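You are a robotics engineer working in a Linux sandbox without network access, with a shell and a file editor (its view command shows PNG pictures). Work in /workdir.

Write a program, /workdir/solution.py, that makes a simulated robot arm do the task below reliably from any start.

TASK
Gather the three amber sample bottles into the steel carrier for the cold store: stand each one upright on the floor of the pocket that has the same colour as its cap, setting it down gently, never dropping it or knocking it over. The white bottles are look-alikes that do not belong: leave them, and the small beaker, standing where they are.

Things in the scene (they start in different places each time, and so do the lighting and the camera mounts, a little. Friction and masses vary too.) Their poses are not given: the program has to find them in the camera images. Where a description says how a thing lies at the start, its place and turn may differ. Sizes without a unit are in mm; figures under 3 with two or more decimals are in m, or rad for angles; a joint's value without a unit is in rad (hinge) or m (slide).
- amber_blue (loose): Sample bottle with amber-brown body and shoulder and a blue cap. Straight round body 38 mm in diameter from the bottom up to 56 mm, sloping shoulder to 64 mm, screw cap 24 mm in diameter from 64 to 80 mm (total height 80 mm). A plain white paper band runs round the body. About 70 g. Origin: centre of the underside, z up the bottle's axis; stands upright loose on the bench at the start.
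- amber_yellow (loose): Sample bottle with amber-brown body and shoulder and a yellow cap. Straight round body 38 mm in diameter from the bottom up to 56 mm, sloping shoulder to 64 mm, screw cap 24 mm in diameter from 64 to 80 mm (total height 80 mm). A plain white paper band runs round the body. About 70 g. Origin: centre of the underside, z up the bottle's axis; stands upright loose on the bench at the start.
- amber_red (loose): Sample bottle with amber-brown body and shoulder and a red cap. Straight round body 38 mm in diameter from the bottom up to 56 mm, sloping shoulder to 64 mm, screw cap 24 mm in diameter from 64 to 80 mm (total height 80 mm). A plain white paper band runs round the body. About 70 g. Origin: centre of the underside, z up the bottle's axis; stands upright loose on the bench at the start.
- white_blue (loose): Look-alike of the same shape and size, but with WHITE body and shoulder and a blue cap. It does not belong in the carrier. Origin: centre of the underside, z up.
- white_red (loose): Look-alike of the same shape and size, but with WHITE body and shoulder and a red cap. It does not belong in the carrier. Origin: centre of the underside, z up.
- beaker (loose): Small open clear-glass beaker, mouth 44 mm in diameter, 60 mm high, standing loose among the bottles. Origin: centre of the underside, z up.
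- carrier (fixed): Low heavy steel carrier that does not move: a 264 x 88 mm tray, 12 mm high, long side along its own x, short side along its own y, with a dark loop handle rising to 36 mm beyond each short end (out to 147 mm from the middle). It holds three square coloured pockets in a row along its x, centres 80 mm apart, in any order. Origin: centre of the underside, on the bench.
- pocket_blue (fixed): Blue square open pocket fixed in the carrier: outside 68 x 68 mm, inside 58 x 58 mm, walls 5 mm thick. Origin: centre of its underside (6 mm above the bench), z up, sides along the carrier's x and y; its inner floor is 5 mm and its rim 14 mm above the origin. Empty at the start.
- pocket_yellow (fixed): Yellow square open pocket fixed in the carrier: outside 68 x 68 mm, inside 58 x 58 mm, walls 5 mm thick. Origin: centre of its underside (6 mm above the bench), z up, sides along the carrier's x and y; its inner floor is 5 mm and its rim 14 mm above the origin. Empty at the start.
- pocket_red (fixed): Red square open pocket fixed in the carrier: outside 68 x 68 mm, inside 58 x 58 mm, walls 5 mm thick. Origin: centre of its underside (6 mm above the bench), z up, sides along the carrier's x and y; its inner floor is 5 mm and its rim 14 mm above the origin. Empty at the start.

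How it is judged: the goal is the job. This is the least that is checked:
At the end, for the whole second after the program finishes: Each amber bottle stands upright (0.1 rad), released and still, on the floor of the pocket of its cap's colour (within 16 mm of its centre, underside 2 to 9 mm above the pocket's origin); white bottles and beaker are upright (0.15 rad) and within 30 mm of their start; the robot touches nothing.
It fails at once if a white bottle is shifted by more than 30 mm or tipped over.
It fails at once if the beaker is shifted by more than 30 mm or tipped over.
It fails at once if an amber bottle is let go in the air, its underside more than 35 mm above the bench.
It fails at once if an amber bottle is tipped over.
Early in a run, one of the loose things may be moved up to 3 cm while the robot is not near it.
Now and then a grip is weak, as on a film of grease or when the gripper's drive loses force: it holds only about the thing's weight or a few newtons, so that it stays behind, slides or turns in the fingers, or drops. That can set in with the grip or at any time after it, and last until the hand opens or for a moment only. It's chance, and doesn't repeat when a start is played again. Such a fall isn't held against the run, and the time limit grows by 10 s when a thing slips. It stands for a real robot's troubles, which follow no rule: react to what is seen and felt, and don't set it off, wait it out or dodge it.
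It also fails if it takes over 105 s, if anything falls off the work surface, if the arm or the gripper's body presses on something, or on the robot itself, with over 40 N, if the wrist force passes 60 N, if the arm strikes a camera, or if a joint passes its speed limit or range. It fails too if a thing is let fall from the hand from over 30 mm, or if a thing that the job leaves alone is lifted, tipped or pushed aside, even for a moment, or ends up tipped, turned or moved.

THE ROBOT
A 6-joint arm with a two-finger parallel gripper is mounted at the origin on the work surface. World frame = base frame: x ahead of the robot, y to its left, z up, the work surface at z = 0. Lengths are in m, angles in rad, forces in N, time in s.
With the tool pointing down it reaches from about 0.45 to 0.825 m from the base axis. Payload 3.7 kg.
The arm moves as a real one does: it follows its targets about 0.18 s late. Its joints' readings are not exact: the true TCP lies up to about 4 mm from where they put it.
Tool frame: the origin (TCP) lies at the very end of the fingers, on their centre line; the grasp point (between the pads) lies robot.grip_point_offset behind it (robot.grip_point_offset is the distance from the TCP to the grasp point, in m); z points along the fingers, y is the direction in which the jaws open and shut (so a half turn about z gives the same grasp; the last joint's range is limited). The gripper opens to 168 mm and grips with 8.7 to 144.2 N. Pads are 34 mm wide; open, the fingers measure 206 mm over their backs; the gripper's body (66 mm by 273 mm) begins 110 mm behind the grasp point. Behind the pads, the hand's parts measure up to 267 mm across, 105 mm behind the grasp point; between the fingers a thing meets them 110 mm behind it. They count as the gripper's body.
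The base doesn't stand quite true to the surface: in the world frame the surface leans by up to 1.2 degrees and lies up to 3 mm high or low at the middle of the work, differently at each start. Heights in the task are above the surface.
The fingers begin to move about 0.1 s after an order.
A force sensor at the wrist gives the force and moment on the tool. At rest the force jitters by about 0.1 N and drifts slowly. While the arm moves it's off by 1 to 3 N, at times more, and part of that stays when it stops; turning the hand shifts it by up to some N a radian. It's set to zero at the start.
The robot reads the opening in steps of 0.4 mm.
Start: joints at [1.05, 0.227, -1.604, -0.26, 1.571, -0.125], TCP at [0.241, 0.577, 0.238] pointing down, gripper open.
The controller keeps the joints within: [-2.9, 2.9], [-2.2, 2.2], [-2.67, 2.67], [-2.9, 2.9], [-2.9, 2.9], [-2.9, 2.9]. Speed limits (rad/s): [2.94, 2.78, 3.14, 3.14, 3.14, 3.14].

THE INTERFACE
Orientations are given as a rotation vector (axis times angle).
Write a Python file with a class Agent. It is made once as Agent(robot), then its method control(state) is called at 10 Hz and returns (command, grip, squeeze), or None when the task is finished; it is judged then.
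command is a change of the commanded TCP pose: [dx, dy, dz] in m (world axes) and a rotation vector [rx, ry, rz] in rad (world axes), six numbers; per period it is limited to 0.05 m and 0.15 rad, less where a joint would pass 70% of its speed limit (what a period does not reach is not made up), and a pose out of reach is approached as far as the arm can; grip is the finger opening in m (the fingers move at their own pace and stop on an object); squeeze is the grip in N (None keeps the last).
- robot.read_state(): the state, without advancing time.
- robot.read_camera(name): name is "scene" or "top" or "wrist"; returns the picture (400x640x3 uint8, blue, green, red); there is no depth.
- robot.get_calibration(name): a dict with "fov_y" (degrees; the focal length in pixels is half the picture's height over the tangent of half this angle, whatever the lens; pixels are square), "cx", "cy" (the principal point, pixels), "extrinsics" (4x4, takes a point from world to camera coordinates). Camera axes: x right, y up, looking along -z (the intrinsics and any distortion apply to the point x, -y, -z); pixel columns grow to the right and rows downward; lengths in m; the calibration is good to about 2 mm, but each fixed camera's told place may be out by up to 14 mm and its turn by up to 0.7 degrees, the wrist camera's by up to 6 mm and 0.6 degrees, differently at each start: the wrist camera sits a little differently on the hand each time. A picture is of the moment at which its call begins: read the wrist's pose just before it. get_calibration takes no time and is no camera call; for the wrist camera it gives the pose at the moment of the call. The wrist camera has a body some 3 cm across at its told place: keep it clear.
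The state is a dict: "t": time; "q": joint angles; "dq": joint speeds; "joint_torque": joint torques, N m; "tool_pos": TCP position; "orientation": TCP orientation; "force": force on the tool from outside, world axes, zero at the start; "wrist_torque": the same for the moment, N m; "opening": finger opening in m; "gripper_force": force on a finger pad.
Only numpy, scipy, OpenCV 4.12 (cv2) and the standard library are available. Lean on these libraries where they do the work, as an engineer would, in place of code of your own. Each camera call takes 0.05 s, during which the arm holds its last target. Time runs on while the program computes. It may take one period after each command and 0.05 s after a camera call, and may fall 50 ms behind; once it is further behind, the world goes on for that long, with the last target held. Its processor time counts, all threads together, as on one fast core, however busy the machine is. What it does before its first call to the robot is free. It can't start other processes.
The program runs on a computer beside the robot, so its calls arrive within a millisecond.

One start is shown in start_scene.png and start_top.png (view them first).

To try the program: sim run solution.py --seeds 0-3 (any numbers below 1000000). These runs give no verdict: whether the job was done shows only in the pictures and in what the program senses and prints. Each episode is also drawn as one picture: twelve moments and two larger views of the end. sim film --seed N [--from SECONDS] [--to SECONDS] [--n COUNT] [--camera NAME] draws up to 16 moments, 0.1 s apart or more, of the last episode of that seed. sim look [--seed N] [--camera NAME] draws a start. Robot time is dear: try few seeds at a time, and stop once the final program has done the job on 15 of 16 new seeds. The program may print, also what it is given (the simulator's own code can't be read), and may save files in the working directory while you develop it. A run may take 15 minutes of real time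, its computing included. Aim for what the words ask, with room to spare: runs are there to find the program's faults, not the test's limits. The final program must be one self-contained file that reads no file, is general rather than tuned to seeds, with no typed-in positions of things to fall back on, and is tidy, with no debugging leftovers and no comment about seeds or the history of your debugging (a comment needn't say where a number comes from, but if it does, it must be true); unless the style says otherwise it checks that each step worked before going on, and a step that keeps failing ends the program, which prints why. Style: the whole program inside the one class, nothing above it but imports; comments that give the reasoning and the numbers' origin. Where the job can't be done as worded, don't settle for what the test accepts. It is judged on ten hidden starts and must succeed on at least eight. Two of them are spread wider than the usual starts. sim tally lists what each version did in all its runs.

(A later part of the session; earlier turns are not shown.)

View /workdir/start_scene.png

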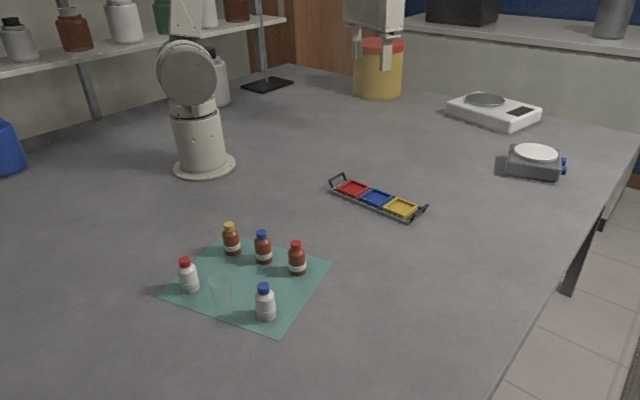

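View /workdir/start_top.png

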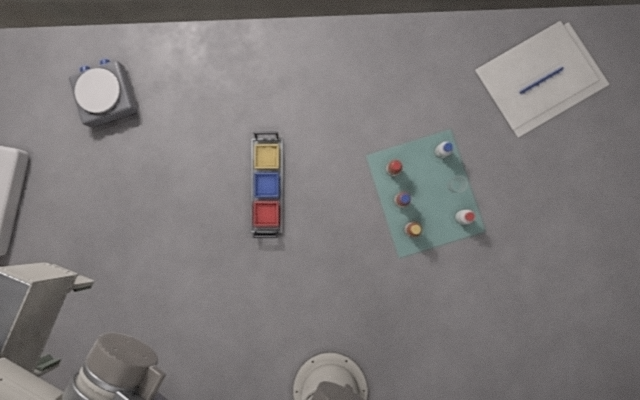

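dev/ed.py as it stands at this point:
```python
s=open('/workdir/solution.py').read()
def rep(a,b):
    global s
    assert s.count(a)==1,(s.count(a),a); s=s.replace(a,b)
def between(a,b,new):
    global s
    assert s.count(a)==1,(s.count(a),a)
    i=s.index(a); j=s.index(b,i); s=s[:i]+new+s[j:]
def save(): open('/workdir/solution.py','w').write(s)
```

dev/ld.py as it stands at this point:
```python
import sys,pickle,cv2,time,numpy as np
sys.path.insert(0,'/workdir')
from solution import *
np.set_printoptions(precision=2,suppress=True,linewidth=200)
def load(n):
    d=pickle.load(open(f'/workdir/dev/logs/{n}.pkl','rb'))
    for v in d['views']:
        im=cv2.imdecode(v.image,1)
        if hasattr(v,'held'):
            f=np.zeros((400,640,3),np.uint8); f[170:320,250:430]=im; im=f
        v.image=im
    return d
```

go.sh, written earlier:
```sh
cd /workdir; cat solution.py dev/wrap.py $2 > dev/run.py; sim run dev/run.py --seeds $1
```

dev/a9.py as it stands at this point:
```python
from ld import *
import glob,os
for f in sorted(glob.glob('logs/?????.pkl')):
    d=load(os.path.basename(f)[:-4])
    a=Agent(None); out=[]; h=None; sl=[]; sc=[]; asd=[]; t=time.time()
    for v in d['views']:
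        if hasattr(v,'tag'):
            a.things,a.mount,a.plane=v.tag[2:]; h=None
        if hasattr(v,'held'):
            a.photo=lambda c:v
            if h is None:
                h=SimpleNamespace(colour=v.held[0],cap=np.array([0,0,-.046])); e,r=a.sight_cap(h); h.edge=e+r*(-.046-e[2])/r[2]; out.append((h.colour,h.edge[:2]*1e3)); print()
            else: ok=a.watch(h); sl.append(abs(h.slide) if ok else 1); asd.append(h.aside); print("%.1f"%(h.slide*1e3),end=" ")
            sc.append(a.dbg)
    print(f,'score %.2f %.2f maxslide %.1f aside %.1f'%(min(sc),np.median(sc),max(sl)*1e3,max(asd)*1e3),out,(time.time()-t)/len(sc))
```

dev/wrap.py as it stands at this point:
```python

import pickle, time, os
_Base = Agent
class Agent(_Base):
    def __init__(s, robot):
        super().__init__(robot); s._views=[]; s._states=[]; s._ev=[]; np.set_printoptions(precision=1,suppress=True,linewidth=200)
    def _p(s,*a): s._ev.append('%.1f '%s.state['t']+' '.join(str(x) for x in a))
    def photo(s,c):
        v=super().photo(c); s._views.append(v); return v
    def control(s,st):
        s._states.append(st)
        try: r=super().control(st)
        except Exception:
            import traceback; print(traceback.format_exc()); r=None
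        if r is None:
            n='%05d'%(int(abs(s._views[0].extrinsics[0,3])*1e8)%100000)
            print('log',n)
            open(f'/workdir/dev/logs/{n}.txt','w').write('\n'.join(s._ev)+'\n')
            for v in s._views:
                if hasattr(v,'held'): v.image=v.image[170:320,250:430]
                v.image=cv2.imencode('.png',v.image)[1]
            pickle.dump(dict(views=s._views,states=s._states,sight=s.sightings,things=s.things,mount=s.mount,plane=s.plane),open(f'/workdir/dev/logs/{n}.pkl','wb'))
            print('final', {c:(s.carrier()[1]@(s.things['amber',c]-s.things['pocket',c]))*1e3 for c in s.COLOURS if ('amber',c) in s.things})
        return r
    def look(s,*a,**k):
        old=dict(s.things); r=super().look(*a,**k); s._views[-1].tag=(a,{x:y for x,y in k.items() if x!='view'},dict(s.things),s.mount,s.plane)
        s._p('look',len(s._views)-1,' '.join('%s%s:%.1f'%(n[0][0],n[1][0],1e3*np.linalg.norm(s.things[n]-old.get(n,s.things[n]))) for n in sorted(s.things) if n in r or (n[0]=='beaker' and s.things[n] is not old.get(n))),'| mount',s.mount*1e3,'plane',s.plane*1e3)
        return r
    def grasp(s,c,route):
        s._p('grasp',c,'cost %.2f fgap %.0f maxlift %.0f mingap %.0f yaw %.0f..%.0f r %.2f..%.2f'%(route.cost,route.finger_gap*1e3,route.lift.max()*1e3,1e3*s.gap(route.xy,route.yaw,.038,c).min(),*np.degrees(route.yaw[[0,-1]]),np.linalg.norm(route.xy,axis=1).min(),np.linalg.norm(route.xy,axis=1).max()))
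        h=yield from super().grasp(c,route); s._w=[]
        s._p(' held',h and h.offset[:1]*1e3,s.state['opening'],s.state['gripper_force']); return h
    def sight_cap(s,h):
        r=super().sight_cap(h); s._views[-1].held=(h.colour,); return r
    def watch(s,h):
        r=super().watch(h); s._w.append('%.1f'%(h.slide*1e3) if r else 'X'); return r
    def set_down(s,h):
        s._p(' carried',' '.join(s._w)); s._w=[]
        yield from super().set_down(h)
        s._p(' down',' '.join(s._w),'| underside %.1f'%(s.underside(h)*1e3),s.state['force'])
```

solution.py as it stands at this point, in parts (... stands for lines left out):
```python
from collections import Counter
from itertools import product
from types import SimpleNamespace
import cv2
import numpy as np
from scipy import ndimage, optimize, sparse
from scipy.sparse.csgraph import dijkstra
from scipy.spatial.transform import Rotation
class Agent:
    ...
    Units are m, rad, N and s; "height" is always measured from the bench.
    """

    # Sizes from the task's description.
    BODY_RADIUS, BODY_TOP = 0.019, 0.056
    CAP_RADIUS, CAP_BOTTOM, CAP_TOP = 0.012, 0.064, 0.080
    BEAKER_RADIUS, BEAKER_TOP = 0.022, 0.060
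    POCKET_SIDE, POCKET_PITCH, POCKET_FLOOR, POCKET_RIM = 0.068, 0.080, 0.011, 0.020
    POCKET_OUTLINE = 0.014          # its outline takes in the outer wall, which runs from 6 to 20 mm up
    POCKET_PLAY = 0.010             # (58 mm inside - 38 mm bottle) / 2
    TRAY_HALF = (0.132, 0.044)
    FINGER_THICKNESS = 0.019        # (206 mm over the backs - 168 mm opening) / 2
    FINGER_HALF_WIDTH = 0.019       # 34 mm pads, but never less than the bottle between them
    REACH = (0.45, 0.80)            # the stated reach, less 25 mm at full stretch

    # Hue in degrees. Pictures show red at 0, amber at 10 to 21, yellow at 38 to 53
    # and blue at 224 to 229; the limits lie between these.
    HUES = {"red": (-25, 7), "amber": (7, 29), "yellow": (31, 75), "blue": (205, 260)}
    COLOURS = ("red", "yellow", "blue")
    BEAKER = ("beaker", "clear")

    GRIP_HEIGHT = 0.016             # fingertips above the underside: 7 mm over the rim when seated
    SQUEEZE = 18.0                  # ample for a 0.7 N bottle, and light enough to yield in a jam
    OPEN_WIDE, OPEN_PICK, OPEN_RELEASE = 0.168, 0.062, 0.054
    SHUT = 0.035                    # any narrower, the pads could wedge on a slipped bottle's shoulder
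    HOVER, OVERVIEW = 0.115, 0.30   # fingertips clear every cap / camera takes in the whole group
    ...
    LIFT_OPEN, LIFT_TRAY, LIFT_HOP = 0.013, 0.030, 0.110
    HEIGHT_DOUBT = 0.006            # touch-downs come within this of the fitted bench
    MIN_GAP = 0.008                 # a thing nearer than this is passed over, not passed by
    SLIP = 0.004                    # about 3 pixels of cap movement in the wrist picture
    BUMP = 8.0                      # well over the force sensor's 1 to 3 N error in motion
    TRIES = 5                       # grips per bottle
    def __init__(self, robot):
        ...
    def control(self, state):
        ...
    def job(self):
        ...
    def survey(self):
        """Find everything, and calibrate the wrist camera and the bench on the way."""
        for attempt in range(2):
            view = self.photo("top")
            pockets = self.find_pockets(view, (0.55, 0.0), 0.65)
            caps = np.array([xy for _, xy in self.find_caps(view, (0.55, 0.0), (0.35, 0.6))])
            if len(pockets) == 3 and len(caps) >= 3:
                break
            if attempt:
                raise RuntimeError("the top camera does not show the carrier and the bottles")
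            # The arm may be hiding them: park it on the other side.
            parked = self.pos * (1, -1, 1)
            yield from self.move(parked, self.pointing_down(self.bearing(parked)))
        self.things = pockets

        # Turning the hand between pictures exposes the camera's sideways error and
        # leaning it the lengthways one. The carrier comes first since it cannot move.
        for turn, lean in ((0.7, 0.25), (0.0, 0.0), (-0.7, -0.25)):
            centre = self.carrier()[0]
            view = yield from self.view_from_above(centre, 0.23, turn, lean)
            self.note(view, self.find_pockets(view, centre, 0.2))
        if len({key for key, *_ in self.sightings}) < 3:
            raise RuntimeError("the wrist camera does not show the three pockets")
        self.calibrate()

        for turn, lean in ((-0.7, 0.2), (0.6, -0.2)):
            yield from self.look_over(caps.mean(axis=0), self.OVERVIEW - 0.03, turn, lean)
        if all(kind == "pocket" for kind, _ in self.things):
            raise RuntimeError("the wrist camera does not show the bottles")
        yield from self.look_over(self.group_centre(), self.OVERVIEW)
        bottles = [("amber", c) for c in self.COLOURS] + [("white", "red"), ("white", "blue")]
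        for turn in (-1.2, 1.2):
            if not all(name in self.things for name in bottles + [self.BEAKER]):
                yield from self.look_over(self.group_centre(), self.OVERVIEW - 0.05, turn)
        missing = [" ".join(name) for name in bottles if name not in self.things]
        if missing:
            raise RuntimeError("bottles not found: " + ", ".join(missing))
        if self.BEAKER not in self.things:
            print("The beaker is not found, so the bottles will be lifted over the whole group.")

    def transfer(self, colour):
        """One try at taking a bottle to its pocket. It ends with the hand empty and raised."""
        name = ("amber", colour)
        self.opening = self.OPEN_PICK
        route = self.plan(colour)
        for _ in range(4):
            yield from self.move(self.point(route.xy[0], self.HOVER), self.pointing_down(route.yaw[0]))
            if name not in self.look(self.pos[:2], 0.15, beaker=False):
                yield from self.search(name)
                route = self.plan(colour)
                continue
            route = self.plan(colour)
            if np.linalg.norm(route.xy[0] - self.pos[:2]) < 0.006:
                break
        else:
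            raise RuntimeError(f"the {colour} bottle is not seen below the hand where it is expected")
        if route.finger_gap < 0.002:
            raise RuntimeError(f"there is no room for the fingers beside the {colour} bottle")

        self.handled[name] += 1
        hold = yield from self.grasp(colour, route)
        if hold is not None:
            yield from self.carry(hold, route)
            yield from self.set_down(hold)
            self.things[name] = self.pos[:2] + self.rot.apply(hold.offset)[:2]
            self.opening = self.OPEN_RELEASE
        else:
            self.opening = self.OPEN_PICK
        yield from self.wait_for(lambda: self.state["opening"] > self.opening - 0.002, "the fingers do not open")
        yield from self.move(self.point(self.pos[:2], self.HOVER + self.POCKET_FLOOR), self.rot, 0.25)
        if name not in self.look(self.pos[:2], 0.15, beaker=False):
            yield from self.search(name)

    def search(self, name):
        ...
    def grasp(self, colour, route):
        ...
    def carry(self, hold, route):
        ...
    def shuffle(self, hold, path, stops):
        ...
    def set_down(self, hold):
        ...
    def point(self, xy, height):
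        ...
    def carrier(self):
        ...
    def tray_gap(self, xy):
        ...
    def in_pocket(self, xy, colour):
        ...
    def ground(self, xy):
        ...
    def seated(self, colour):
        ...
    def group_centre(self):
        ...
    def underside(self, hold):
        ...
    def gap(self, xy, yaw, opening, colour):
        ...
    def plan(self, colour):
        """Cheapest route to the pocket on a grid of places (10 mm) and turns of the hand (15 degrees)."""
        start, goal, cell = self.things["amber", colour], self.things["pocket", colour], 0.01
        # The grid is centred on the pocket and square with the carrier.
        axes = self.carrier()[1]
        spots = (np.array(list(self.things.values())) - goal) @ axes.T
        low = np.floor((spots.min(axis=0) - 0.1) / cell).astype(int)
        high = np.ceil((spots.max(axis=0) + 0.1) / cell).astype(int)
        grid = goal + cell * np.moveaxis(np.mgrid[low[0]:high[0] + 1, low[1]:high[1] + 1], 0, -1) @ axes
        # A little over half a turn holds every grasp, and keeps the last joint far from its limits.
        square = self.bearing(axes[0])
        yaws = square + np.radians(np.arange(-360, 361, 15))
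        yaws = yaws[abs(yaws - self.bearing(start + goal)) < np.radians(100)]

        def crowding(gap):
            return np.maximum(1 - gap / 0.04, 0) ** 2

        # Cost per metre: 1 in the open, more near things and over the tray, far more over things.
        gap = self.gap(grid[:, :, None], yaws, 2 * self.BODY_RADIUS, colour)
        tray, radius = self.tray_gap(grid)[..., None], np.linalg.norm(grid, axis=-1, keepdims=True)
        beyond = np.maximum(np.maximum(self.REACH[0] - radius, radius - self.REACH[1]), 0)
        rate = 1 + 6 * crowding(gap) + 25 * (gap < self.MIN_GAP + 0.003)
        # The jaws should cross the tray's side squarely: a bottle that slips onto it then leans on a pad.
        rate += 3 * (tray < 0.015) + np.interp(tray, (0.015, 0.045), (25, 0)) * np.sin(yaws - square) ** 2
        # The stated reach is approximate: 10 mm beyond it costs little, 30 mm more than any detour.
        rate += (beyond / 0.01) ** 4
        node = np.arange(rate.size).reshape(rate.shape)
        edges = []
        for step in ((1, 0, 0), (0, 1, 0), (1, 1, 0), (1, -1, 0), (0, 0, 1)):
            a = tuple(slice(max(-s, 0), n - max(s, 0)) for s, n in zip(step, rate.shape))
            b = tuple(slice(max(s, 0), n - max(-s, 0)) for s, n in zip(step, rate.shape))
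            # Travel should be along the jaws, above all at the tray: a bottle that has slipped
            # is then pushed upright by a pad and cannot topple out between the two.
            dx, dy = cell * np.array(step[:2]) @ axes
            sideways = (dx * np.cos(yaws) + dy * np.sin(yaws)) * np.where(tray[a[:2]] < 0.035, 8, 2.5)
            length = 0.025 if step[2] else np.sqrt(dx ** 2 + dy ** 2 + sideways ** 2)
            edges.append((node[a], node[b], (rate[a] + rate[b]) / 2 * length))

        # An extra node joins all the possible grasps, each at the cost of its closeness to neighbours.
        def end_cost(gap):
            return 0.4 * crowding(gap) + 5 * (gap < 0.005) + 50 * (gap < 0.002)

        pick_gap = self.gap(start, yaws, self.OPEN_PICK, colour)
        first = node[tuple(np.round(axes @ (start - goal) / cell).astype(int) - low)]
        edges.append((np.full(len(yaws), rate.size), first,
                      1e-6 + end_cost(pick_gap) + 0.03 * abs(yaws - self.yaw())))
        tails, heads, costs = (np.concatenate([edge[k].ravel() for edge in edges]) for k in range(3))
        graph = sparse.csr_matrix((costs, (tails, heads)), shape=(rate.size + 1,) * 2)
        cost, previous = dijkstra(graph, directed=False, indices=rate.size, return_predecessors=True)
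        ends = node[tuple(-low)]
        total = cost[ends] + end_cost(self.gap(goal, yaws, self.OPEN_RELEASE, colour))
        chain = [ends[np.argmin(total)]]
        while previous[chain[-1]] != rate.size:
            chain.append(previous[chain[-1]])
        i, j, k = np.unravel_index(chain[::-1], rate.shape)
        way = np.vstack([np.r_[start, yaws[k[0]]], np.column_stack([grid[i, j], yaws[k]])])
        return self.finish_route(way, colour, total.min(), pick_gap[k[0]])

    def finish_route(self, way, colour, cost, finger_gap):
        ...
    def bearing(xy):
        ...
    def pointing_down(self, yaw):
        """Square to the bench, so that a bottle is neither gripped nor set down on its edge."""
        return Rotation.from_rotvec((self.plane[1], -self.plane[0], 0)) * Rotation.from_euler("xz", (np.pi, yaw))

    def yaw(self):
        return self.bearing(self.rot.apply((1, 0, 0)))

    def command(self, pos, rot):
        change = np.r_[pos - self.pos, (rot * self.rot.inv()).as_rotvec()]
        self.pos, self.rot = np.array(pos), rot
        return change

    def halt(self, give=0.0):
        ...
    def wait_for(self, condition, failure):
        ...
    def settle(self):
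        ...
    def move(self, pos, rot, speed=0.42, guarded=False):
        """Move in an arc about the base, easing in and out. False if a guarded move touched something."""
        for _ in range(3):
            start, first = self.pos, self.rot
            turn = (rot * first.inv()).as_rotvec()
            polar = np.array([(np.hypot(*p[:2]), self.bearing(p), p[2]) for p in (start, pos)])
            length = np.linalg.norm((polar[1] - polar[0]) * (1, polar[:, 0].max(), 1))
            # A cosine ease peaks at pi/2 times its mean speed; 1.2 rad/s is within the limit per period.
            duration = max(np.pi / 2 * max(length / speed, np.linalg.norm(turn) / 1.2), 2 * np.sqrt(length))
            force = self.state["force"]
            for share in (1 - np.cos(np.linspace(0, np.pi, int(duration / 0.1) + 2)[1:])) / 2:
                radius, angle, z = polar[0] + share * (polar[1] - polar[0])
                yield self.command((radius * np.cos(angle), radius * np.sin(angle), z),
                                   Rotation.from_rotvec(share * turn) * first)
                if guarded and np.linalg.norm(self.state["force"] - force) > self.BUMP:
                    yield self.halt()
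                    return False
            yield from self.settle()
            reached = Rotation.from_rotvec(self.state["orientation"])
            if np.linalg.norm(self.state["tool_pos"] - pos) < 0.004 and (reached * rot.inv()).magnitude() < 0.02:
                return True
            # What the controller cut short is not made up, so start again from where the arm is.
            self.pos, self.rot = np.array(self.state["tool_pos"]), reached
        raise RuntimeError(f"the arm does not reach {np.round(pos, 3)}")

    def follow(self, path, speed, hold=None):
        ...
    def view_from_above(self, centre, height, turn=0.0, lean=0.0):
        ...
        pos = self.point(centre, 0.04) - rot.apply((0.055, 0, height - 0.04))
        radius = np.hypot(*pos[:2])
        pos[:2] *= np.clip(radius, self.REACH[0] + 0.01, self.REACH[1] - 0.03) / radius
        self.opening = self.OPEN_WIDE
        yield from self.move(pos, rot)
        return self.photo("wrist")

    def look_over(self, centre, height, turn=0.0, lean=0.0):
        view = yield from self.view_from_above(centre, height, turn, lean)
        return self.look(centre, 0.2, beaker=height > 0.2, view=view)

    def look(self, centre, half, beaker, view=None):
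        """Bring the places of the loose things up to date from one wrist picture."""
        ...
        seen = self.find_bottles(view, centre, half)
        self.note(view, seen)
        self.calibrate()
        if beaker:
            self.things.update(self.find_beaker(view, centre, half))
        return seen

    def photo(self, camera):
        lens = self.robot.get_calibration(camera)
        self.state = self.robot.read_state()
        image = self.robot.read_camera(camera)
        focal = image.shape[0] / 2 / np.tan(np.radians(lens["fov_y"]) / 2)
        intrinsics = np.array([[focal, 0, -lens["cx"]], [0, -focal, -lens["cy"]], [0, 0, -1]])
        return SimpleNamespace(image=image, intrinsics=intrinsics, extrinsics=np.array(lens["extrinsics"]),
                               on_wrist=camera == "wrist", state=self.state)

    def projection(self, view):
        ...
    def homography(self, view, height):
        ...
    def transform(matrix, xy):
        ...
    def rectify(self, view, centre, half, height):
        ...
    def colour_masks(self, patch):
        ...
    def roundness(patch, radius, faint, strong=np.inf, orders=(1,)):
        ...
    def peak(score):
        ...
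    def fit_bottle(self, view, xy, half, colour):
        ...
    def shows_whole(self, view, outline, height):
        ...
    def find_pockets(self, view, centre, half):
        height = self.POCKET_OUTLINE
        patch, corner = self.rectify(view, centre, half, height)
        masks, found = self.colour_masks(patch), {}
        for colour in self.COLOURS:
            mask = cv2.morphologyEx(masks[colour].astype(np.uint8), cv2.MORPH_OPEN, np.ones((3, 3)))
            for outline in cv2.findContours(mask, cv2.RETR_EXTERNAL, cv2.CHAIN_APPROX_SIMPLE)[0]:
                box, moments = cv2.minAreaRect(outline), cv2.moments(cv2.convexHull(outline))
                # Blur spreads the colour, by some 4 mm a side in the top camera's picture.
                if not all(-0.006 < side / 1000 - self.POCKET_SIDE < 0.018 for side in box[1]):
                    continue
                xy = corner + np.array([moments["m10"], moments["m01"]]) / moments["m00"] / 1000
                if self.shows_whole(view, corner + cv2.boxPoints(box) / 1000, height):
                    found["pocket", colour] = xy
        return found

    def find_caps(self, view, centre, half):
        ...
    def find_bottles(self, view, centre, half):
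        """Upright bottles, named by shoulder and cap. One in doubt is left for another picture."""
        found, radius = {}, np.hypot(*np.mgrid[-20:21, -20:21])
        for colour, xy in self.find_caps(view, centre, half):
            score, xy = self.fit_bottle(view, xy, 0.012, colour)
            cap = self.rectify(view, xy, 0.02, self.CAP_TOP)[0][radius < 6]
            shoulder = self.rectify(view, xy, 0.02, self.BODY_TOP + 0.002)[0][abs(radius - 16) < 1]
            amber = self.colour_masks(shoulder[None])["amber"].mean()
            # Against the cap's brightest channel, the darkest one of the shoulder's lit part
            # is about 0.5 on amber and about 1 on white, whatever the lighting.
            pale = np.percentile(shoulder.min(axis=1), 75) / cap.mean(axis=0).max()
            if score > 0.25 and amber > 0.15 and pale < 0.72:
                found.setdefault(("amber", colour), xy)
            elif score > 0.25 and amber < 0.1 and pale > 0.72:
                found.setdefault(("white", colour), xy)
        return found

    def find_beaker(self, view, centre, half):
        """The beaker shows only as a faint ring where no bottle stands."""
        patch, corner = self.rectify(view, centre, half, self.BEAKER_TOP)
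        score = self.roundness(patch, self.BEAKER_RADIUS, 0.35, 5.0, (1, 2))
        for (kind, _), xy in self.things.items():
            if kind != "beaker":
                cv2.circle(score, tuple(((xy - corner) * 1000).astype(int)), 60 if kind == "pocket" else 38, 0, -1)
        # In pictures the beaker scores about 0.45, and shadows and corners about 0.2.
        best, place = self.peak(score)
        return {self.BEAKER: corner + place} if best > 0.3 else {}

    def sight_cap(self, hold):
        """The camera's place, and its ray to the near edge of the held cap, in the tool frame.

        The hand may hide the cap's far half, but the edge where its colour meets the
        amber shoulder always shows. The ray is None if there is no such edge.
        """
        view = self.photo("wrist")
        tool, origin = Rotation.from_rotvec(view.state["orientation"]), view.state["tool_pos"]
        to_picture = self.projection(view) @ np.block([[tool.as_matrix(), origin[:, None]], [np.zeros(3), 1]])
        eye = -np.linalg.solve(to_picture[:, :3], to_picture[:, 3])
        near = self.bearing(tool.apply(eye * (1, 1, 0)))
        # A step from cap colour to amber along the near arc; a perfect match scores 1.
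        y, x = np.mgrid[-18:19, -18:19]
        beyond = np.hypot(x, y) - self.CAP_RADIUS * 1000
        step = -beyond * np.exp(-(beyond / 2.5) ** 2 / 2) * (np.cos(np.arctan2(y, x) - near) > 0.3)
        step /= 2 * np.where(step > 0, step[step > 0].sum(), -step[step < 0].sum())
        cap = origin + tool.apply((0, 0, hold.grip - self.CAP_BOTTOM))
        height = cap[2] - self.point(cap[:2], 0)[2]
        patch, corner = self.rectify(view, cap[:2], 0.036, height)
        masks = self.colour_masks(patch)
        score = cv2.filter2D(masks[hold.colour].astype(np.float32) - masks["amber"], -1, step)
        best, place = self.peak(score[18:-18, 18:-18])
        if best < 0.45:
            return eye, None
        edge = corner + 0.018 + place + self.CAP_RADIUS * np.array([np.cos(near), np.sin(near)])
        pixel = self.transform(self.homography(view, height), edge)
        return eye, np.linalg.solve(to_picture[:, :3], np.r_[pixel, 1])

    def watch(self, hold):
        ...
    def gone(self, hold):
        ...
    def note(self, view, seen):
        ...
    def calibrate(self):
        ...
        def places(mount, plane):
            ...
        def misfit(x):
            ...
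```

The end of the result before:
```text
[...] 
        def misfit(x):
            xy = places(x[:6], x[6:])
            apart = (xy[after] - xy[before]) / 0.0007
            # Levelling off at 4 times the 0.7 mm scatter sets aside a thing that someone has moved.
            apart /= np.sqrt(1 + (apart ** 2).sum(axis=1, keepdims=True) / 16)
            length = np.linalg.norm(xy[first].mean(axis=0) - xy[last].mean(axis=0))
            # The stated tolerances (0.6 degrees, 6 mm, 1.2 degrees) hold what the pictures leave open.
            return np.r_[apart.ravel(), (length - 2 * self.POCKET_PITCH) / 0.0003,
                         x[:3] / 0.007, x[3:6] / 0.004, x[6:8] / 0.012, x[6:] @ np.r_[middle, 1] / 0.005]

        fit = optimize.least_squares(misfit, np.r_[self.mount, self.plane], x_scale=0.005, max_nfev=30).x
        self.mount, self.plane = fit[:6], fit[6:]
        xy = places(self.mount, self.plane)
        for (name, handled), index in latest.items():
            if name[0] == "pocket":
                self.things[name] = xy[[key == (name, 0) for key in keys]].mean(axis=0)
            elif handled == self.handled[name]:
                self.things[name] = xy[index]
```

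```bash
cd /workdir/dev; python3 - <<'E'
from ed import *
rep("""        # In pictures the beaker scores about 0.45""","""        if self.BEAKER in self.things:
            # It is moved 30 mm at most, so a ring further than that from its last place counts for less.
            column, row = (self.things[self.BEAKER] - corner) * 1000
            y, x = np.indices(score.shape)
            score[np.hypot(x - column, y - row) > 40] *= 0.75
        # In pictures the beaker scores about 0.45""")
save()
E
cat > a11.py <<'E'
from ld import *
import glob,os
for f in sys.argv[1:] or [os.path.basename(f)[:-4] for f in sorted(glob.glob('logs/?????.pkl'))]:
    d=load(f); B=[]; A=[]; Wh=[]; miss=[]
    a=Agent(None); caps=list(a.find_caps(d['views'][0],(.55,0),(.35,.6))); R=np.hypot(*np.mgrid[-20:21,-20:21])
    for i,v in enumerate(d['views']):
        if not hasattr(v,'tag'): continue
        a.things,a.mount,a.plane=v.tag[2:]; c,h=v.tag[0]
        if v.tag[1]['beaker'] and a.BEAKER in a.things:
            p,co=a.rectify(v,c,h,.06); s=a.roundness(p,.022,.35,5.,(1,2))
            for (kind,_),xy in a.things.items():
                if kind!='beaker': cv2.circle(s,tuple(((xy-co)*1000).astype(int)),60 if kind=='pocket' else 38,0,-1)
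            m=np.zeros(s.shape,np.uint8); cv2.circle(m,tuple(((a.things[a.BEAKER]-co)*1000).astype(int)),12,1,-1)
            B.append('%.0f/%.0f'%(100*(s*m).max(),100*(s*(1-m)).max()))
        for n,xy in a.things.items():
            if n[0] in('amber','white') and abs(xy-c).max()<h-.02 and a.shows_whole(v,xy+.012*np.vstack([np.eye(2),-np.eye(2)]),.08) and a.transform(a.homography(v,.08),xy)[1]<(205 if np.linalg.norm(xy-c)>.02 else 999):
                sc,q=a.fit_bottle(v,xy,.008,n[1]); cap=a.rectify(v,q,.02,.08)[0][R<6]; sh=a.rectify(v,q,.02,.058)[0][abs(R-16)<1]
                r=(sc,a.colour_masks(sh[None])['amber'].mean(),np.percentile(sh.min(1),75)/cap.mean(0).max()); (A if n[0]=='amber' else Wh).append(r)
                if n not in a.find_bottles(v,xy,.04): miss.append((i,n[0][0]+n[1][0],np.array(r)))
    A=np.array(A);Wh=np.array(Wh)
    tp=a.find_pockets(d['views'][0],(.55,0),.65)
    T=d['views'][6].tag[2]; e=np.array([min((T[n]-xy for n in T if n[1]==col and n[0]!='pocket'),key=np.linalg.norm) for col,xy in caps]); e-=np.median(e,0)
    print(f,len(caps),'moved',np.linalg.norm(e,axis=1).max().round(3),'beaker',*B,'| amber',A[:,:2].min(0),A[:,2].max().round(2),'white',Wh[:,0].min().round(2),Wh[:,1].max().round(2),Wh[:,2].min().round(2),miss)
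E
python3 a11.py; cd ..; rm dev/logs/*.txt; sh dev/go.sh 100-103 | grep -v drawn; tail -n 70 dev/logs/?????.txt | sed 's/| mount.*//' | sed 's/carried.*\(.\{40\}\)$/carried..\1/; s/down.*|/down/'
```

```text
03326 5 moved 0.004 beaker 46/19 39/21 38/18 42/21 40/19 | amber [0.33 0.46] 0.68 white 0.36 0.0 0.91 []
23353 5 moved 0.004 beaker 48/20 35/21 42/22 43/20 40/19 | amber [0.26 0.3 ] 0.72 white 0.5 0.0 1.17 []
29074 5 moved 0.004 beaker 50/23 41/28 42/27 45/26 44/20 | amber [0.32 0.11] 0.67 white 0.36 0.02 0.79 [(34, 'ab', array([0.51, 0.11, 0.66]))]
46419 5 moved 0.004 beaker 46/22 56/21 50/19 49/20 49/20 | amber [0.35 0.46] 0.6 white 0.43 0.0 1.16 []
47234 6 moved 0.559 beaker 40/22 34/22 41/18 40/19 46/23 | amber [0.27 0.54] 0.64 white 0.46 0.01 1.06 []
61727 6 moved 0.517 beaker 43/20 51/21 47/20 42/19 47/23 | amber [0.29 0.5 ] 0.63 white 0.37 0.0 1.08 []
64813 5 moved 0.004 beaker 34/24 33/25 29/19 0/23 0/19 | amber [0.  0.2] 1.13 white 0.47 0.0 0.93 [(30, 'ay', array([0.  , 0.2 , 1.13])), (31, 'ay', array([0.  , 0.28, 0.76])), (32, 'ay', array([0.  , 0.29, 0.7 ]))]
65015 5 moved 0.004 beaker | amber [0.28 0.41] 0.54 white 0.43 0.0 0.9 []
93389 5 moved 0.004 beaker 38/21 51/20 41/23 42/21 45/18 | amber [0.28 0.42] 0.7 white 0.41 0.0 1.24 []
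seed 100: ran (56.24 s, 0.79 s of it while the program computed)
  peaks (forces smoothed over 0.04 s; joint_speed as a share of its limit): {'wrist_N': 13.03, 'joint_speed': 0.45}
  printed:
    Done: the three amber bottles stand in their pockets.
    log 84719
    final {'red': array([-0.8, -1.4]), 'yellow': array([ 0.8, -1.6]), 'blue': array([-0.4, -1.4])}
seed 101: ran (58.6 s, 0.85 s of it while the program computed)
  peaks (forces smoothed over 0.04 s; joint_speed as a share of its limit): {'wrist_N': 12.83, 'joint_speed': 0.46}
  printed:
    Done: the three amber bottles stand in their pockets.
    log 72815
    final {'red': array([ 1.2, -1. ]), 'yellow': array([ 0.4, -2.4]), 'blue': array([ 0.3, -1.3])}
seed 102: ran (61.5 s, 0.8 s of it while the program computed)
  peaks (forces smoothed over 0.04 s; joint_speed as a share of its limit): {'wrist_N': 12.48, 'joint_speed': 0.46}
  printed:
    Done: the three amber bottles stand in their pockets.
    log 06289
    final {'red': array([-3.1,  0.5]), 'yellow': array([-0.7, -0.7]), 'blue': array([-0.7, -0.2])}
seed 103: ran (67.98 s, 0.92 s of it while the program computed)
  peaks (forces smoothed over 0.04 s; joint_speed as a share of its limit): {'wrist_N': 15.72, 'joint_speed': 0.46}
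  printed:
    The yellow bottle slipped, was knocked or is weakly held at 16.2 s.
    Done: the three amber bottles stand in their pockets.
    log 32082
    final {'red': array([0. , 0.3]), 'yellow': array([1.1, 0.4]), 'blue': array([0.4, 0.8])}
4 run
==> dev/logs/06289.txt <==
8.7 look 4 ab:0.0 ar:0.0 ay:0.0 bc:0.0 wb:0.0 wr:0.0 
10.9 look 5 ab:2.0 ar:2.6 ay:3.8 wb:3.1 wr:4.4 
12.2 look 6 ab:0.0 ar:0.7 ay:0.5 bc:1.9 wb:0.4 wr:0.3 
13.8 look 7 ab:1.6 wb:0.8 
13.8 grasp blue cost 0.66 fgap 38 maxlift 30 mingap 50 yaw -11..-11 r 0.50..0.62
16.2  held [-0.8] 0.037399999999999996 17.999357879161835
20.3  carried.. 0.2 0.2 0.1 0.2 0.1 0.2 0.2 0.2 0.2 0.2
23.4  down underside 10.9 [-2.3  0.9 12.1]
24.8 look 51 ab:0.9 
26.7 look 52 ar:0.1 ay:0.1 bc:4.0 wb:0.1 wr:0.1 
28.2 look 53 ar:0.7 ay:0.4 wr:0.6 
28.2 grasp red cost 0.87 fgap 36 maxlift 30 mingap 30 yaw 19..-11 r 0.45..0.58
30.8  held [-2.1] 0.037399999999999996 17.999439015984535
36.3  carried.. 0.5 0.3 0.8 0.5 0.6 0.5 0.6 0.8 0.6 1.0
39.0  down underside 12.1 [-2.3  0.6 10.2]
40.4 look 105 ar:1.4 
42.6 look 106 ay:0.0 bc:0.2 wb:0.5 wr:0.5 
44.1 look 107 ay:1.8 wb:0.6 
44.1 grasp yellow cost 4.07 fgap 33 maxlift 30 mingap 14 yaw 18..-42 r 0.42..0.61
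46.5  held [-0.5] 0.037399999999999996 17.999624088406563
54.8  carried.. 0.3 0.3 0.3 0.3 0.3 0.1 0.2 0.4 0.3 0.2
57.4  down underside 12.2 [-2.9  1.6 13. ]
58.8 look 176 ab:1.1 ay:1.0 
59.9 look 177 ab:0.8 ar:1.7 ay:0.3 

==> dev/logs/32082.txt <==
7.8 look 4 ab:0.0 ar:0.0 ay:0.0 bc:0.0 wb:0.0 wr:0.0 
10.0 look 5 ab:1.0 ay:1.3 bc:1.7 wb:0.9 wr:1.8 
11.3 look 6 ab:0.1 ar:0.9 ay:0.4 bc:0.6 wb:0.7 wr:0.5 
12.8 look 7 ay:0.3 wb:0.4 wr:0.9 
12.8 grasp yellow cost 1.13 fgap 41 maxlift 30 mingap 30 yaw -10..20 r 0.44..0.49
15.3  held [0.9] 0.037399999999999996 17.995314449071884
16.6  carried -0.1 -0.0 -0.0 -0.0 0.1 1.9
20.3  down underside 1.2 [-3.2 -0.6 10.7]
21.7 look 39 ay:1.3 wr:0.4 
22.5 look 40 ay:0.0 wr:0.2 
22.5 grasp yellow cost 1.07 fgap 33 maxlift 30 mingap 30 yaw 5..20 r 0.44..0.49
24.9  held [0.5] 0.037399999999999996 17.991158177610487
28.8  carried.. 0.2 0.2 0.2 0.2 0.2 0.2 0.2 0.2 0.2 0.2
31.5  down underside 12.2 [-5.2 -1.9 15.8]
32.9 look 80 ay:1.3 
34.9 look 81 ab:0.2 ar:0.6 bc:1.2 wb:0.3 wr:0.8 
36.5 look 82 ab:0.7 ar:0.9 
36.5 grasp red cost 0.90 fgap 40 maxlift 30 mingap 31 yaw -24..21 r 0.47..0.54
39.0  held [-0.5] 0.037399999999999996 17.991362975444645
45.1  carried.. -1.0 -1.2 -0.9 -1.0 -1.2 -0.6 -0.7 -0.7
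47.4  down underside 13.8 [-3.7 -1.8 11. ]
48.8 look 134 ar:0.9 
51.1 look 135 ab:0.3 bc:0.6 wb:0.0 wr:0.1 
52.6 look 136 ab:1.3 wb:0.9 wr:0.4 
52.6 grasp blue cost 1.02 fgap 46 maxlift 30 mingap 30 yaw -24..21 r 0.49..0.60
55.1  held [-0.] 0.037399999999999996 17.993209809064865
61.2  carried.. -0.4 -0.4 -0.4 -0.4 -0.4 -0.5 -0.4 -0.5
63.7  down underside 13.2 [-3.3 -1.6  9.2]
65.1 look 189 ab:1.2 
66.3 look 190 ab:0.4 ar:0.6 ay:0.3 

==> dev/logs/72815.txt <==
7.6 look 4 ab:0.0 ar:0.0 ay:0.0 bc:0.0 wb:0.0 wr:0.0 
9.8 look 5 ab:3.8 ar:2.7 ay:2.2 bc:3.0 wb:2.9 wr:1.1 
11.2 look 6 ab:0.4 ar:1.0 ay:0.1 bc:0.3 wb:0.2 wr:0.4 
12.7 look 7 ay:0.1 wb:0.7 wr:0.4 
12.7 grasp yellow cost 0.70 fgap 45 maxlift 30 mingap 30 yaw -24..6 r 0.51..0.60
15.1  held [0.7] 0.037399999999999996 17.99777504056692
19.6  carried.. -0.7 -0.7 -0.6 -0.7 -0.6 -0.6 -0.7 -0.7
22.4  down underside 12.2 [-1.4 -0.4  8.9]
23.8 look 51 ay:0.3 
25.7 look 52 ab:0.3 ar:0.2 bc:0.5 wb:0.7 wr:0.3 
27.5 look 53 ab:2.7 
27.5 grasp blue cost 0.75 fgap 38 maxlift 30 mingap 38 yaw 35..5 r 0.51..0.70
29.9  held [-0.8] 0.037399999999999996 17.99744311720133
35.2  carried.. 0.3 0.3 0.3 0.3 0.2 0.3 0.4 0.3 0.2 0.2
38.3  down underside 10.6 [-2.1 -1.1 12.7]
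39.7 look 105 ab:1.1 ay:0.5 
41.6 look 106 ar:0.1 bc:1.2 wb:0.3 wr:0.1 
43.4 look 107 ar:0.4 wb:0.4 
43.4 grasp red cost 1.42 fgap 37 maxlift 30 mingap 30 yaw 35..5 r 0.44..0.66
45.8  held [-1.9] 0.037399999999999996 17.99874633550644
51.2  carried.. 0.4 0.6 0.5 0.6 0.5 0.5 0.5 0.9 1.0 1.1
54.6  down underside 10.0 [-2.9 -0.9 12.6]
56.0 look 161 ab:0.6 ar:1.0 ay:1.0 
57.0 look 162 ab:0.1 ar:0.3 ay:1.2 

==> dev/logs/84719.txt <==
8.9 look 4 ab:0.0 ar:0.0 ay:0.0 bc:0.0 wb:0.0 wr:0.0 
11.1 look 5 ab:2.1 ar:2.7 ay:3.4 bc:2.9 wb:2.2 wr:4.0 
12.4 look 6 ab:0.7 ar:0.7 ay:0.5 bc:0.4 wb:0.1 wr:0.6 
14.0 look 7 ar:0.7 ay:0.3 wb:1.2 
14.0 grasp red cost 0.59 fgap 40 maxlift 30 mingap 40 yaw 19..-26 r 0.52..0.59
16.5  held [-2.] 0.037399999999999996 17.99968510866165
20.7  carried...1 -0.3 0.2 0.1 0.0 -0.1 0.3 0.5 0.4 0.5
23.1  down underside 12.8 [-3.2  2.7  9.2]
24.5 look 47 ar:1.3 
26.3 look 48 ab:0.1 ay:0.4 bc:0.3 wb:0.6 wr:0.3 
27.8 look 49 ab:0.7 ay:0.6 wb:0.5 
27.8 grasp yellow cost 0.72 fgap 47 maxlift 30 mingap 30 yaw 4..-26 r 0.50..0.53
30.3  held [-0.3] 0.037399999999999996 18.000677525997162
34.8  carried.. 0.7 0.6 0.6 0.7 0.5 0.6 0.6 0.6 0.5 0.6
37.0  down underside 14.2 [-4.7  2.5 13.7]
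38.4 look 90 ar:0.7 ay:1.5 
40.0 look 91 ab:0.4 bc:0.2 wb:0.2 wr:0.2 
41.6 look 92 ab:0.9 
41.6 grasp blue cost 0.91 fgap 57 maxlift 30 mingap 30 yaw 34..-26 r 0.61..0.71
44.0  held [-1.5] 0.037399999999999996 18.00015527755022
49.7  carried.. 0.5 0.4 0.6 0.5 0.5 0.5 0.6 0.5 0.6 0.5
52.0  down underside 14.1 [-3.4  2.6  9.9]
53.4 look 141 ab:1.3 
54.7 look 142 ab:0.4 ar:0.6 ay:0.5
```

```bash
cd /workdir/dev; ls ../pics | tail -30 | grep 102; python3 a11.py 84719 72815 06289 32082; python3 - <<'E'
from ld import *
import glob,os
for f in [os.path.basename(f)[:-4] for f in sorted(glob.glob('logs/?????.pkl'))]:
    d=load(f); a=Agent(None); V=d['views']; a.things,a.mount,a.plane=V[6].tag[2:]; c=a.group_centre(); s=0
    if a.BEAKER not in a.things: a.things[a.BEAKER]=None
    for v in V[4:7]:
        p,co=a.rectify(v,c,.2,.06); s=s+a.roundness(p,.022,.35,5.,(1,2))/3
    for (kind,_),xy in a.things.items():
        if kind!='beaker': cv2.circle(s,tuple(((xy-co)*1000).astype(int)),60 if kind=='pocket' else 38,0,-1)
    b,pl=a.peak(s); cv2.circle(s,tuple((pl*1000).astype(int)),12,0,-1)
    q=np.array([x['q'] for x in d['states']])
    print(f,'%.2f %.2f'%(b,s.max()),'q3min %.2f q6 %.2f %.2f'%(q[:,2].min(),q[:,5].min(),q[:,5].max()),'pocket r',np.array([np.linalg.norm(a.things['pocket',c]) for c in a.COLOURS]))
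E
```

```bash
cd /workdir; cp $(ls pics/film_*_102.png | tail -1) m2.png
```

View /workdir/m2.png

```text
84719 5 moved 0.003 beaker 47/20 38/20 39/22 45/22 46/22 | amber [0.26 0.34] 0.68 white 0.38 0.0 0.9 []
72815 5 moved 0.004 beaker 54/27 43/23 48/25 51/22 51/23 | amber [0.27 0.43] 0.57 white 0.48 0.0 0.99 []
06289 5 moved 0.003 beaker 48/22 30/24 45/26 41/21 45/23 | amber [0.29 0.4 ] 0.6 white 0.39 0.0 0.85 []
32082 5 moved 0.006 beaker 38/19 38/20 38/20 38/19 42/20 | amber [0.28 0.3 ] 0.71 white 0.35 0.0 0.95 []
03326 0.40 0.09 q3min -2.53 q6 -1.08 1.63 pocket r [0.61 0.5  0.55]
06289 0.41 0.12 q3min -2.56 q6 -1.08 0.81 pocket r [0.58 0.42 0.5 ]
23353 0.41 0.11 q3min -2.22 q6 -1.02 0.79 pocket r [0.69 0.53 0.61]
29074 0.42 0.14 q3min -2.42 q6 -1.07 0.81 pocket r [0.62 0.54 0.46]
32082 0.38 0.12 q3min -2.54 q6 -1.07 0.81 pocket r [0.52 0.44 0.6 ]
46419 0.50 0.09 q3min -2.48 q6 -1.05 0.80 pocket r [0.63 0.47 0.55]
47234 0.37 0.13 q3min -2.28 q6 -1.02 0.80 pocket r [0.62 0.7  0.54]
61727 0.46 0.10 q3min -2.46 q6 -1.08 0.81 pocket r [0.51 0.45 0.57]
64813 0.32 0.11 q3min -2.15 q6 -1.04 0.80 pocket r [0.59 0.66 0.51]
65015 0.34 0.11 q3min -2.50 q6 -1.43 1.15 pocket r [0.44 0.6  0.52]
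72815 0.48 0.12 q3min -2.51 q6 -1.07 0.81 pocket r [0.45 0.6  0.52]
84719 0.42 0.11 q3min -2.31 q6 -1.04 0.80 pocket r [0.58 0.5  0.66]
93389 0.41 0.11 q3min -2.36 q6 -1.06 0.81 pocket r [0.48 0.64 0.56]
```

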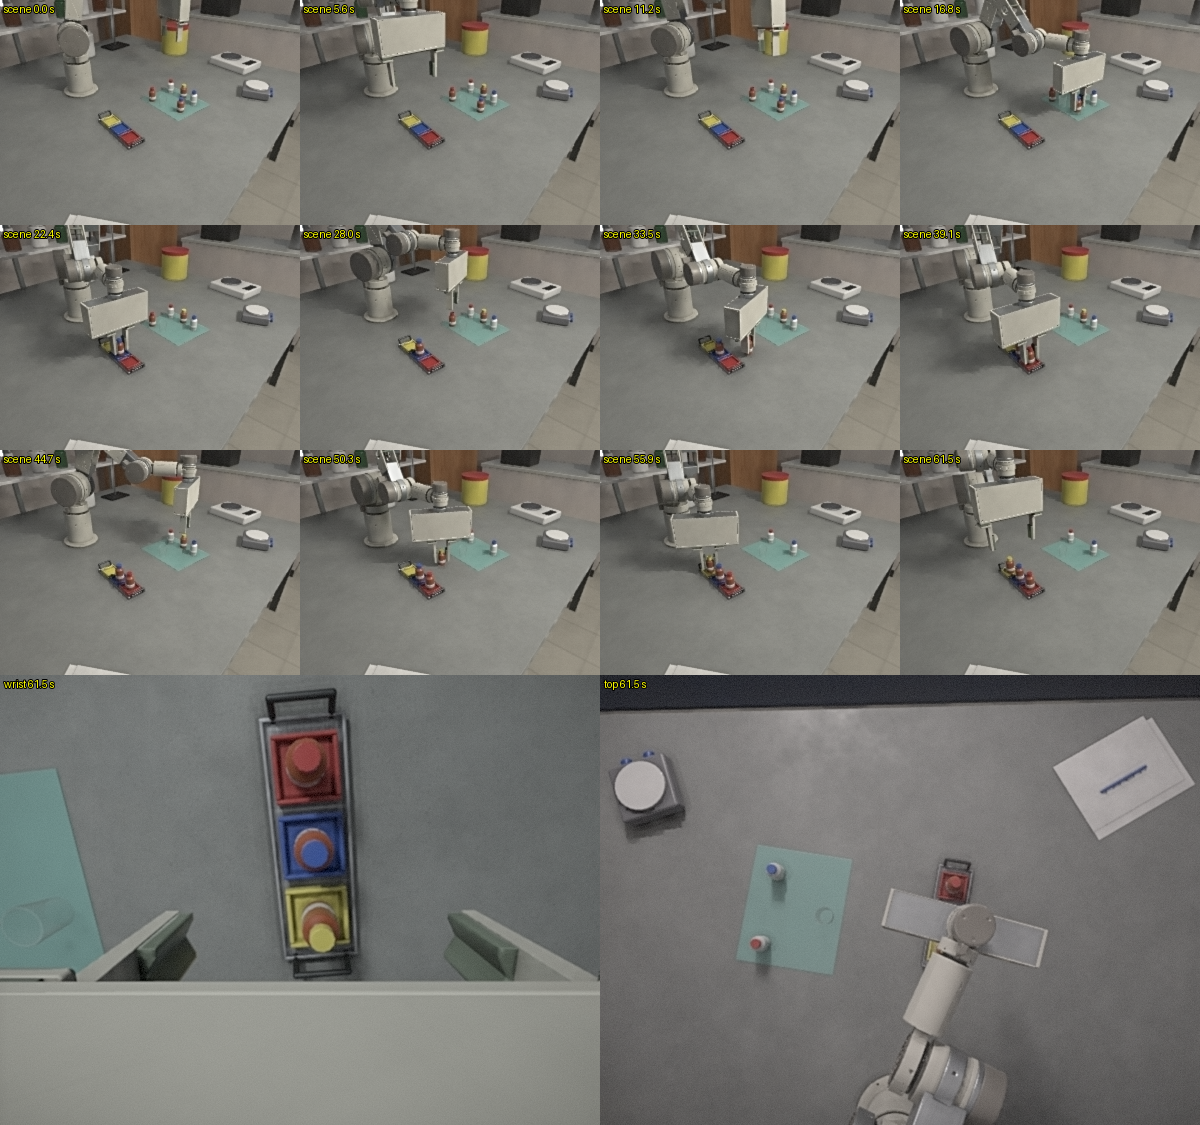

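```bash
cd /workdir/dev; python3 - <<'E'
from ed import *
# survey
between("            caps = np.array([xy for _, xy","                break\n            if attempt","""            caps = [xy for _, xy in self.find_caps(view, (0.55, 0.0), (0.35, 0.6))
                    if all(np.linalg.norm(xy - spot) > self.POCKET_SIDE for spot in pockets.values())]
            if len(pockets) == 3 and len(caps) >= 3:
""")
between("        for turn, lean in ((-0.7, 0.2), (0.6, -0.2)):","        missing = [","""        # The bottles stand in one group, so a cap far from the rest is something else.
        middle = np.median(caps, axis=0)
        centre = np.mean([xy for xy in caps if np.linalg.norm(xy - middle) < 0.25] or [middle], axis=0)
        bottles = [("amber", c) for c in self.COLOURS] + [("white", "red"), ("white", "blue")]
        views = []
        for turn, lean, lower in ((-0.7, 0.2, 0.03), (0.6, -0.2, 0.03), (0, 0, 0), (-1.2, 0, 0.05), (1.2, 0, 0.05)):
            views.append((yield from self.view_from_above(centre, self.OVERVIEW - lower, turn, lean)))
            if self.look(views[-1], centre, 0.2):
                centre = self.group_centre()
            if len(views) >= 3:
                # Over three pictures the beaker scores 0.3 or more, and shadows and corners under 0.15.
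                self.find_beaker(views[-3:], centre, 0.2, 0.19)
                self.track_beaker(views[-1])
                if all(name in self.things for name in bottles + [self.BEAKER]):
                    break
""")
rep("self.look(self.pos[:2], 0.15, beaker=False):\n                yield from self.search(name)\n                route","self.look_below():\n                yield from self.search(name)\n                route")
rep("""        if name not in self.look(self.pos[:2], 0.15, beaker=False):
""","""        if name not in self.look_below():
""")
rep("""                continue
            route = self.plan(colour)
""","""                continue
            if self.seated(colour):
                return
            route = self.plan(colour)
""")
between("    def look_over(","    def photo(",'''    def look_over(self, centre, height, turn=0.0):
        view = yield from self.view_from_above(centre, height, turn)
        seen = self.look(view, centre, 0.2)
        self.track_beaker(view)
        return seen

    def look_below(self):
        return self.look(self.photo("wrist"), self.pos[:2], 0.15)

    def look(self, view, centre, half):
        """Bring the bottles' places up to date from one wrist picture. Returns those seen."""
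        # Only the hand can have put a bottle on the tray; anything else there is a trick of the pockets' colours.
        seen = {name: xy for name, xy in self.find_bottles(view, centre, half).items()
                if self.handled[name] or self.tray_gap(xy) > -0.005}
        self.note(view, seen)
        self.calibrate()
        return seen

''')
between("    def find_beaker(","    def sight_cap(",'''    def find_beaker(self, views, centre, half, least):
        """The beaker shows only as a faint ring, at its rim's height, where nothing else stands."""
        score = 0
        for view in views:
            patch, corner = self.rectify(view, centre, half + 0.026, self.BEAKER_TOP)
            score += self.roundness(patch, self.BEAKER_RADIUS, 0.35, 5.0, (1, 2)) / len(views)
        for (kind, _), xy in self.things.items():
            if kind != "beaker":
                cv2.circle(score, tuple(((xy - corner) * 1000).astype(int)), 60 if kind == "pocket" else 38, 0, -1)
        best, place = self.peak(score[26:-26, 26:-26])
        if best > least:
            self.things[self.BEAKER] = corner + 0.026 + place

    def track_beaker(self, view):
        """One picture is less sure than three, so it is searched only as far as a thing may be moved."""
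        if self.BEAKER in self.things:
            self.find_beaker([view], self.things[self.BEAKER], 0.035, 0.28)

''')
between("            if score > 0.25 and amber > 0.15","        return found\n\n    def find_beaker","""            kind = "amber" if amber > 0.08 and pale < 0.85 else "white" if amber < 0.05 and pale > 0.75 else None
            # Real bottles score 0.26 or more, the least being a red cap on amber.
            if kind and score > best.get((kind, colour), 0.2):
                best[kind, colour], found[kind, colour] = score, xy
""")
rep("found, radius = {}, np.hypot","found, best, radius = {}, {}, np.hypot")
# inner reach
rep("""        change = np.r_[pos - self.pos, (rot * self.rot.inv()).as_rotvec()]
""","""        turn = self.stoop(pos) * rot * (self.stoop(self.pos) * self.rot).inv()
        change = np.r_[pos - self.pos, turn.as_rotvec()]
""")
rep("    def command(self",'''    def stoop(self, pos):
        """A slight lean that keeps the wrist, some 0.35 m above the fingertips, away from the base.

        Without it the elbow would fold to its limit at about 0.405 m from the base's axis.
        """
        radius = np.hypot(*pos[:2])
        return Rotation.from_rotvec(np.array([-pos[1], pos[0], 0]) / radius * max(self.STOOP - radius, 0) / 0.35)

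    def command(self''')
rep("""            reached = Rotation.from_rotvec(self.state["orientation"])
""","""            reached = self.stoop(self.state["tool_pos"]).inv() * Rotation.from_rotvec(self.state["orientation"])
""")
rep("""less 25 mm at full stretch
""","""less 25 mm at full stretch
    STOOP = 0.42                    # nearer the base than this the hand leans a little
""")
rep("""        beyond = np.maximum(np.maximum(self.REACH[0] - radius, radius - self.REACH[1]), 0)
""","""        inner = min(self.REACH[0], np.linalg.norm(start), np.linalg.norm(goal)) - 0.01
        beyond = np.maximum(np.maximum(inner - radius, radius - self.REACH[1]), 0)
""")
rep("POCKET_FLOOR, POCKET_RIM = 0.068, 0.080, 0.011, 0.020","POCKET_FLOOR = 0.068, 0.080, 0.011")
save()
w=open('wrap.py').read()
w=w.replace("""def look(s,*a,**k):
        old=dict(s.things); r=super().look(*a,**k); s._views[-1].tag=(a,{x:y for x,y in k.items() if x!='view'},dict(s.things),s.mount,s.plane)""","""def find_beaker(s,*a):
        old=s.things.get(s.BEAKER); super().find_beaker(*a); new=s.things.get(s.BEAKER); s._views[-1].tag[2].update(s.things)
        s._p('beaker',len(a[0]),'miss' if new is old else 0 if old is None else round(1e3*np.linalg.norm(new-old),1))
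    def look(s,v,*a):
        old=dict(s.things); r=super().look(v,*a); s._views[-1].tag=(a,dict(beaker=a[1]>.16),dict(s.things),s.mount,s.plane)""")
open('wrap.py','w').write(w)
E
grep -n POCKET_RIM ../solution.py; cat > a12.py <<'E'
# replay: all saved looks through the current detector; report sightings that disagree with the run's map
from ld import *
import glob,os
for f in [os.path.basename(f)[:-4] for f in sorted(glob.glob('logs/?????.pkl'))]:
    d=load(f); a=Agent(None); bad=[]; n=0
    for i,v in enumerate(d['views']):
        if hasattr(v,'tag') and i>5:
            a.things,a.mount,a.plane=v.tag[2:]
            for k,xy in a.find_bottles(v,*v.tag[0]).items():
                n+=1; e=np.linalg.norm(xy-a.things.get(k,0))
                if e>.008: bad.append((i,k,round(e,3)))
    # emulate a thing moved by someone between looks
    a=Agent(None); a.things=dict(d['views'][6].tag[2]); V=d['views']; a.mount,a.plane=V[6].tag[3:]
    S=[s for s in d['sight'] if s[1].state['t']<=V[6].state['t']]; out=[]
    if len(S[0][0][0])==2:
        for mv in (.004,.008,.015,.03):
            a.mount,a.plane=V[6].tag[3:]
            a.sightings=[(k,v,a.transform(a.homography(v,h),a.transform(np.linalg.inv(a.homography(v,h)),p)+(mv,0)) if k[0]==('white','red') and v is V[4] else p,h) for k,v,p,h in S]
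            a.calibrate(); out.append(max(np.linalg.norm(a.point(a.things[k],0)-np.r_[x,x@V[6].tag[4][:2]+V[6].tag[4][2]]) for k,x in V[6].tag[2].items())*1e3)
    print(f,n,bad,np.array(out))
E
python3 a12.py; cd ..; printf '\nAgent.STOOP=0.45\n' > dev/i.py; rm dev/logs/*.txt; sh dev/go.sh 102 dev/i.py;  tail -n 70 dev/logs/?????.txt | sed 's/| mount.*//' | sed 's/carried.*\(.\{40\}\)$/carried..\1/; s/down.*|/down/'; cd dev; python3 -c "
from ld import *
print(min(s['q'][2] for s in load('06289')['states']))"
```

```text
03326 32 [] [0.69 0.68 0.67 0.68]
06289 26 [] [0.3  0.02 0.08 0.09]
23353 30 [] [0.02 0.22 0.27 0.27]
29074 27 [] []
32082 30 [] [0.37 0.62 0.67 0.68]
46419 27 [] []
47234 22 [] []
61727 33 [(48, ('amber', 'yellow'), np.float64(0.518)), (110, ('white', 'red'), np.float64(0.273)), (111, ('amber', 'red'), np.float64(0.043))] [0.27 0.24 0.23 0.23]
64813 12 [(30, ('amber', 'yellow'), np.float64(0.059))] [0.54 0.72 0.75 0.76]
65015 36 [] [0.41 0.33 0.32 0.31]
72815 27 [] [0.14 0.01 0.03 0.03]
84719 26 [] [0.91 0.95 0.94 0.94]
93389 36 [] []
seed 102: ran (58.9 s, 0.75 s of it while the program computed)
  peaks (forces smoothed over 0.04 s; joint_speed as a share of its limit): {'wrist_N': 12.75, 'joint_speed': 0.46}
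  printed:
    Done: the three amber bottles stand in their pockets.
    log 06289
    final {'red': array([-3.5,  0.5]), 'yellow': array([ 1.2, -0.5]), 'blue': array([-0.4, -0.1])}
seed 102 drawn, picture: /workdir/pics/film_35_102.png
1 run
8.7 look 4 ab:0.0 ar:0.0 ay:0.0 wb:0.0 wr:0.0 
10.8 look 5 ab:1.9 ar:2.7 ay:3.4 wb:2.6 wr:3.9 
12.2 look 6 ab:0.5 ar:0.4 ay:0.5 wb:0.3 wr:0.0 
12.2 beaker 3 0
12.2 beaker 1 0.3
13.8 look 7 ab:1.2 wb:0.2 
13.8 grasp blue cost 0.66 fgap 39 maxlift 30 mingap 51 yaw -11..-11 r 0.50..0.62
16.3  held [-0.8] 0.037399999999999996 17.997107729315758
20.3  carried.. 0.3 0.3 0.3 0.3 0.3 0.3 0.3 0.3 0.3 0.3
23.7  down underside 10.0 [-2.7  1.  12.6]
25.1 look 53 ab:1.1 
27.1 look 54 ar:0.4 ay:0.1 wb:0.2 wr:0.0 
27.1 beaker 1 0.8
28.5 look 55 ar:0.7 ay:0.6 wr:1.1 
28.5 grasp red cost 0.88 fgap 33 maxlift 30 mingap 30 yaw 19..-11 r 0.44..0.58
31.1  held [-2.3] 0.037399999999999996 17.999348044395447
36.6  carried.. 0.9 0.6 0.8 1.0 0.8 0.7 1.0 1.0 1.5 1.4
39.3  down underside 11.4 [-1.9  0.4 10.6]
40.7 look 107 ar:2.0 
42.8 look 108 ay:0.2 wb:0.1 wr:0.9 
42.8 beaker 1 0.2
44.4 look 109 ay:1.9 wb:1.3 
44.4 grasp yellow cost 0.98 fgap 37 maxlift 30 mingap 30 yaw -42..-12 r 0.41..0.61
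47.2  held [-0.9] 0.037399999999999996 17.999225445091724
52.7  carried.. -0.6 -0.8 -0.7 -0.6 -0.6 -0.6 -0.6 -0.6
55.0  down underside 13.8 [-2.4  1.1  8.8]
56.4 look 157 ab:0.3 ay:1.7 
57.3 look 158 ab:0.1 ar:1.9 ay:0.4 
57.3 beaker 1 2.2
-2.4820430729834664
```

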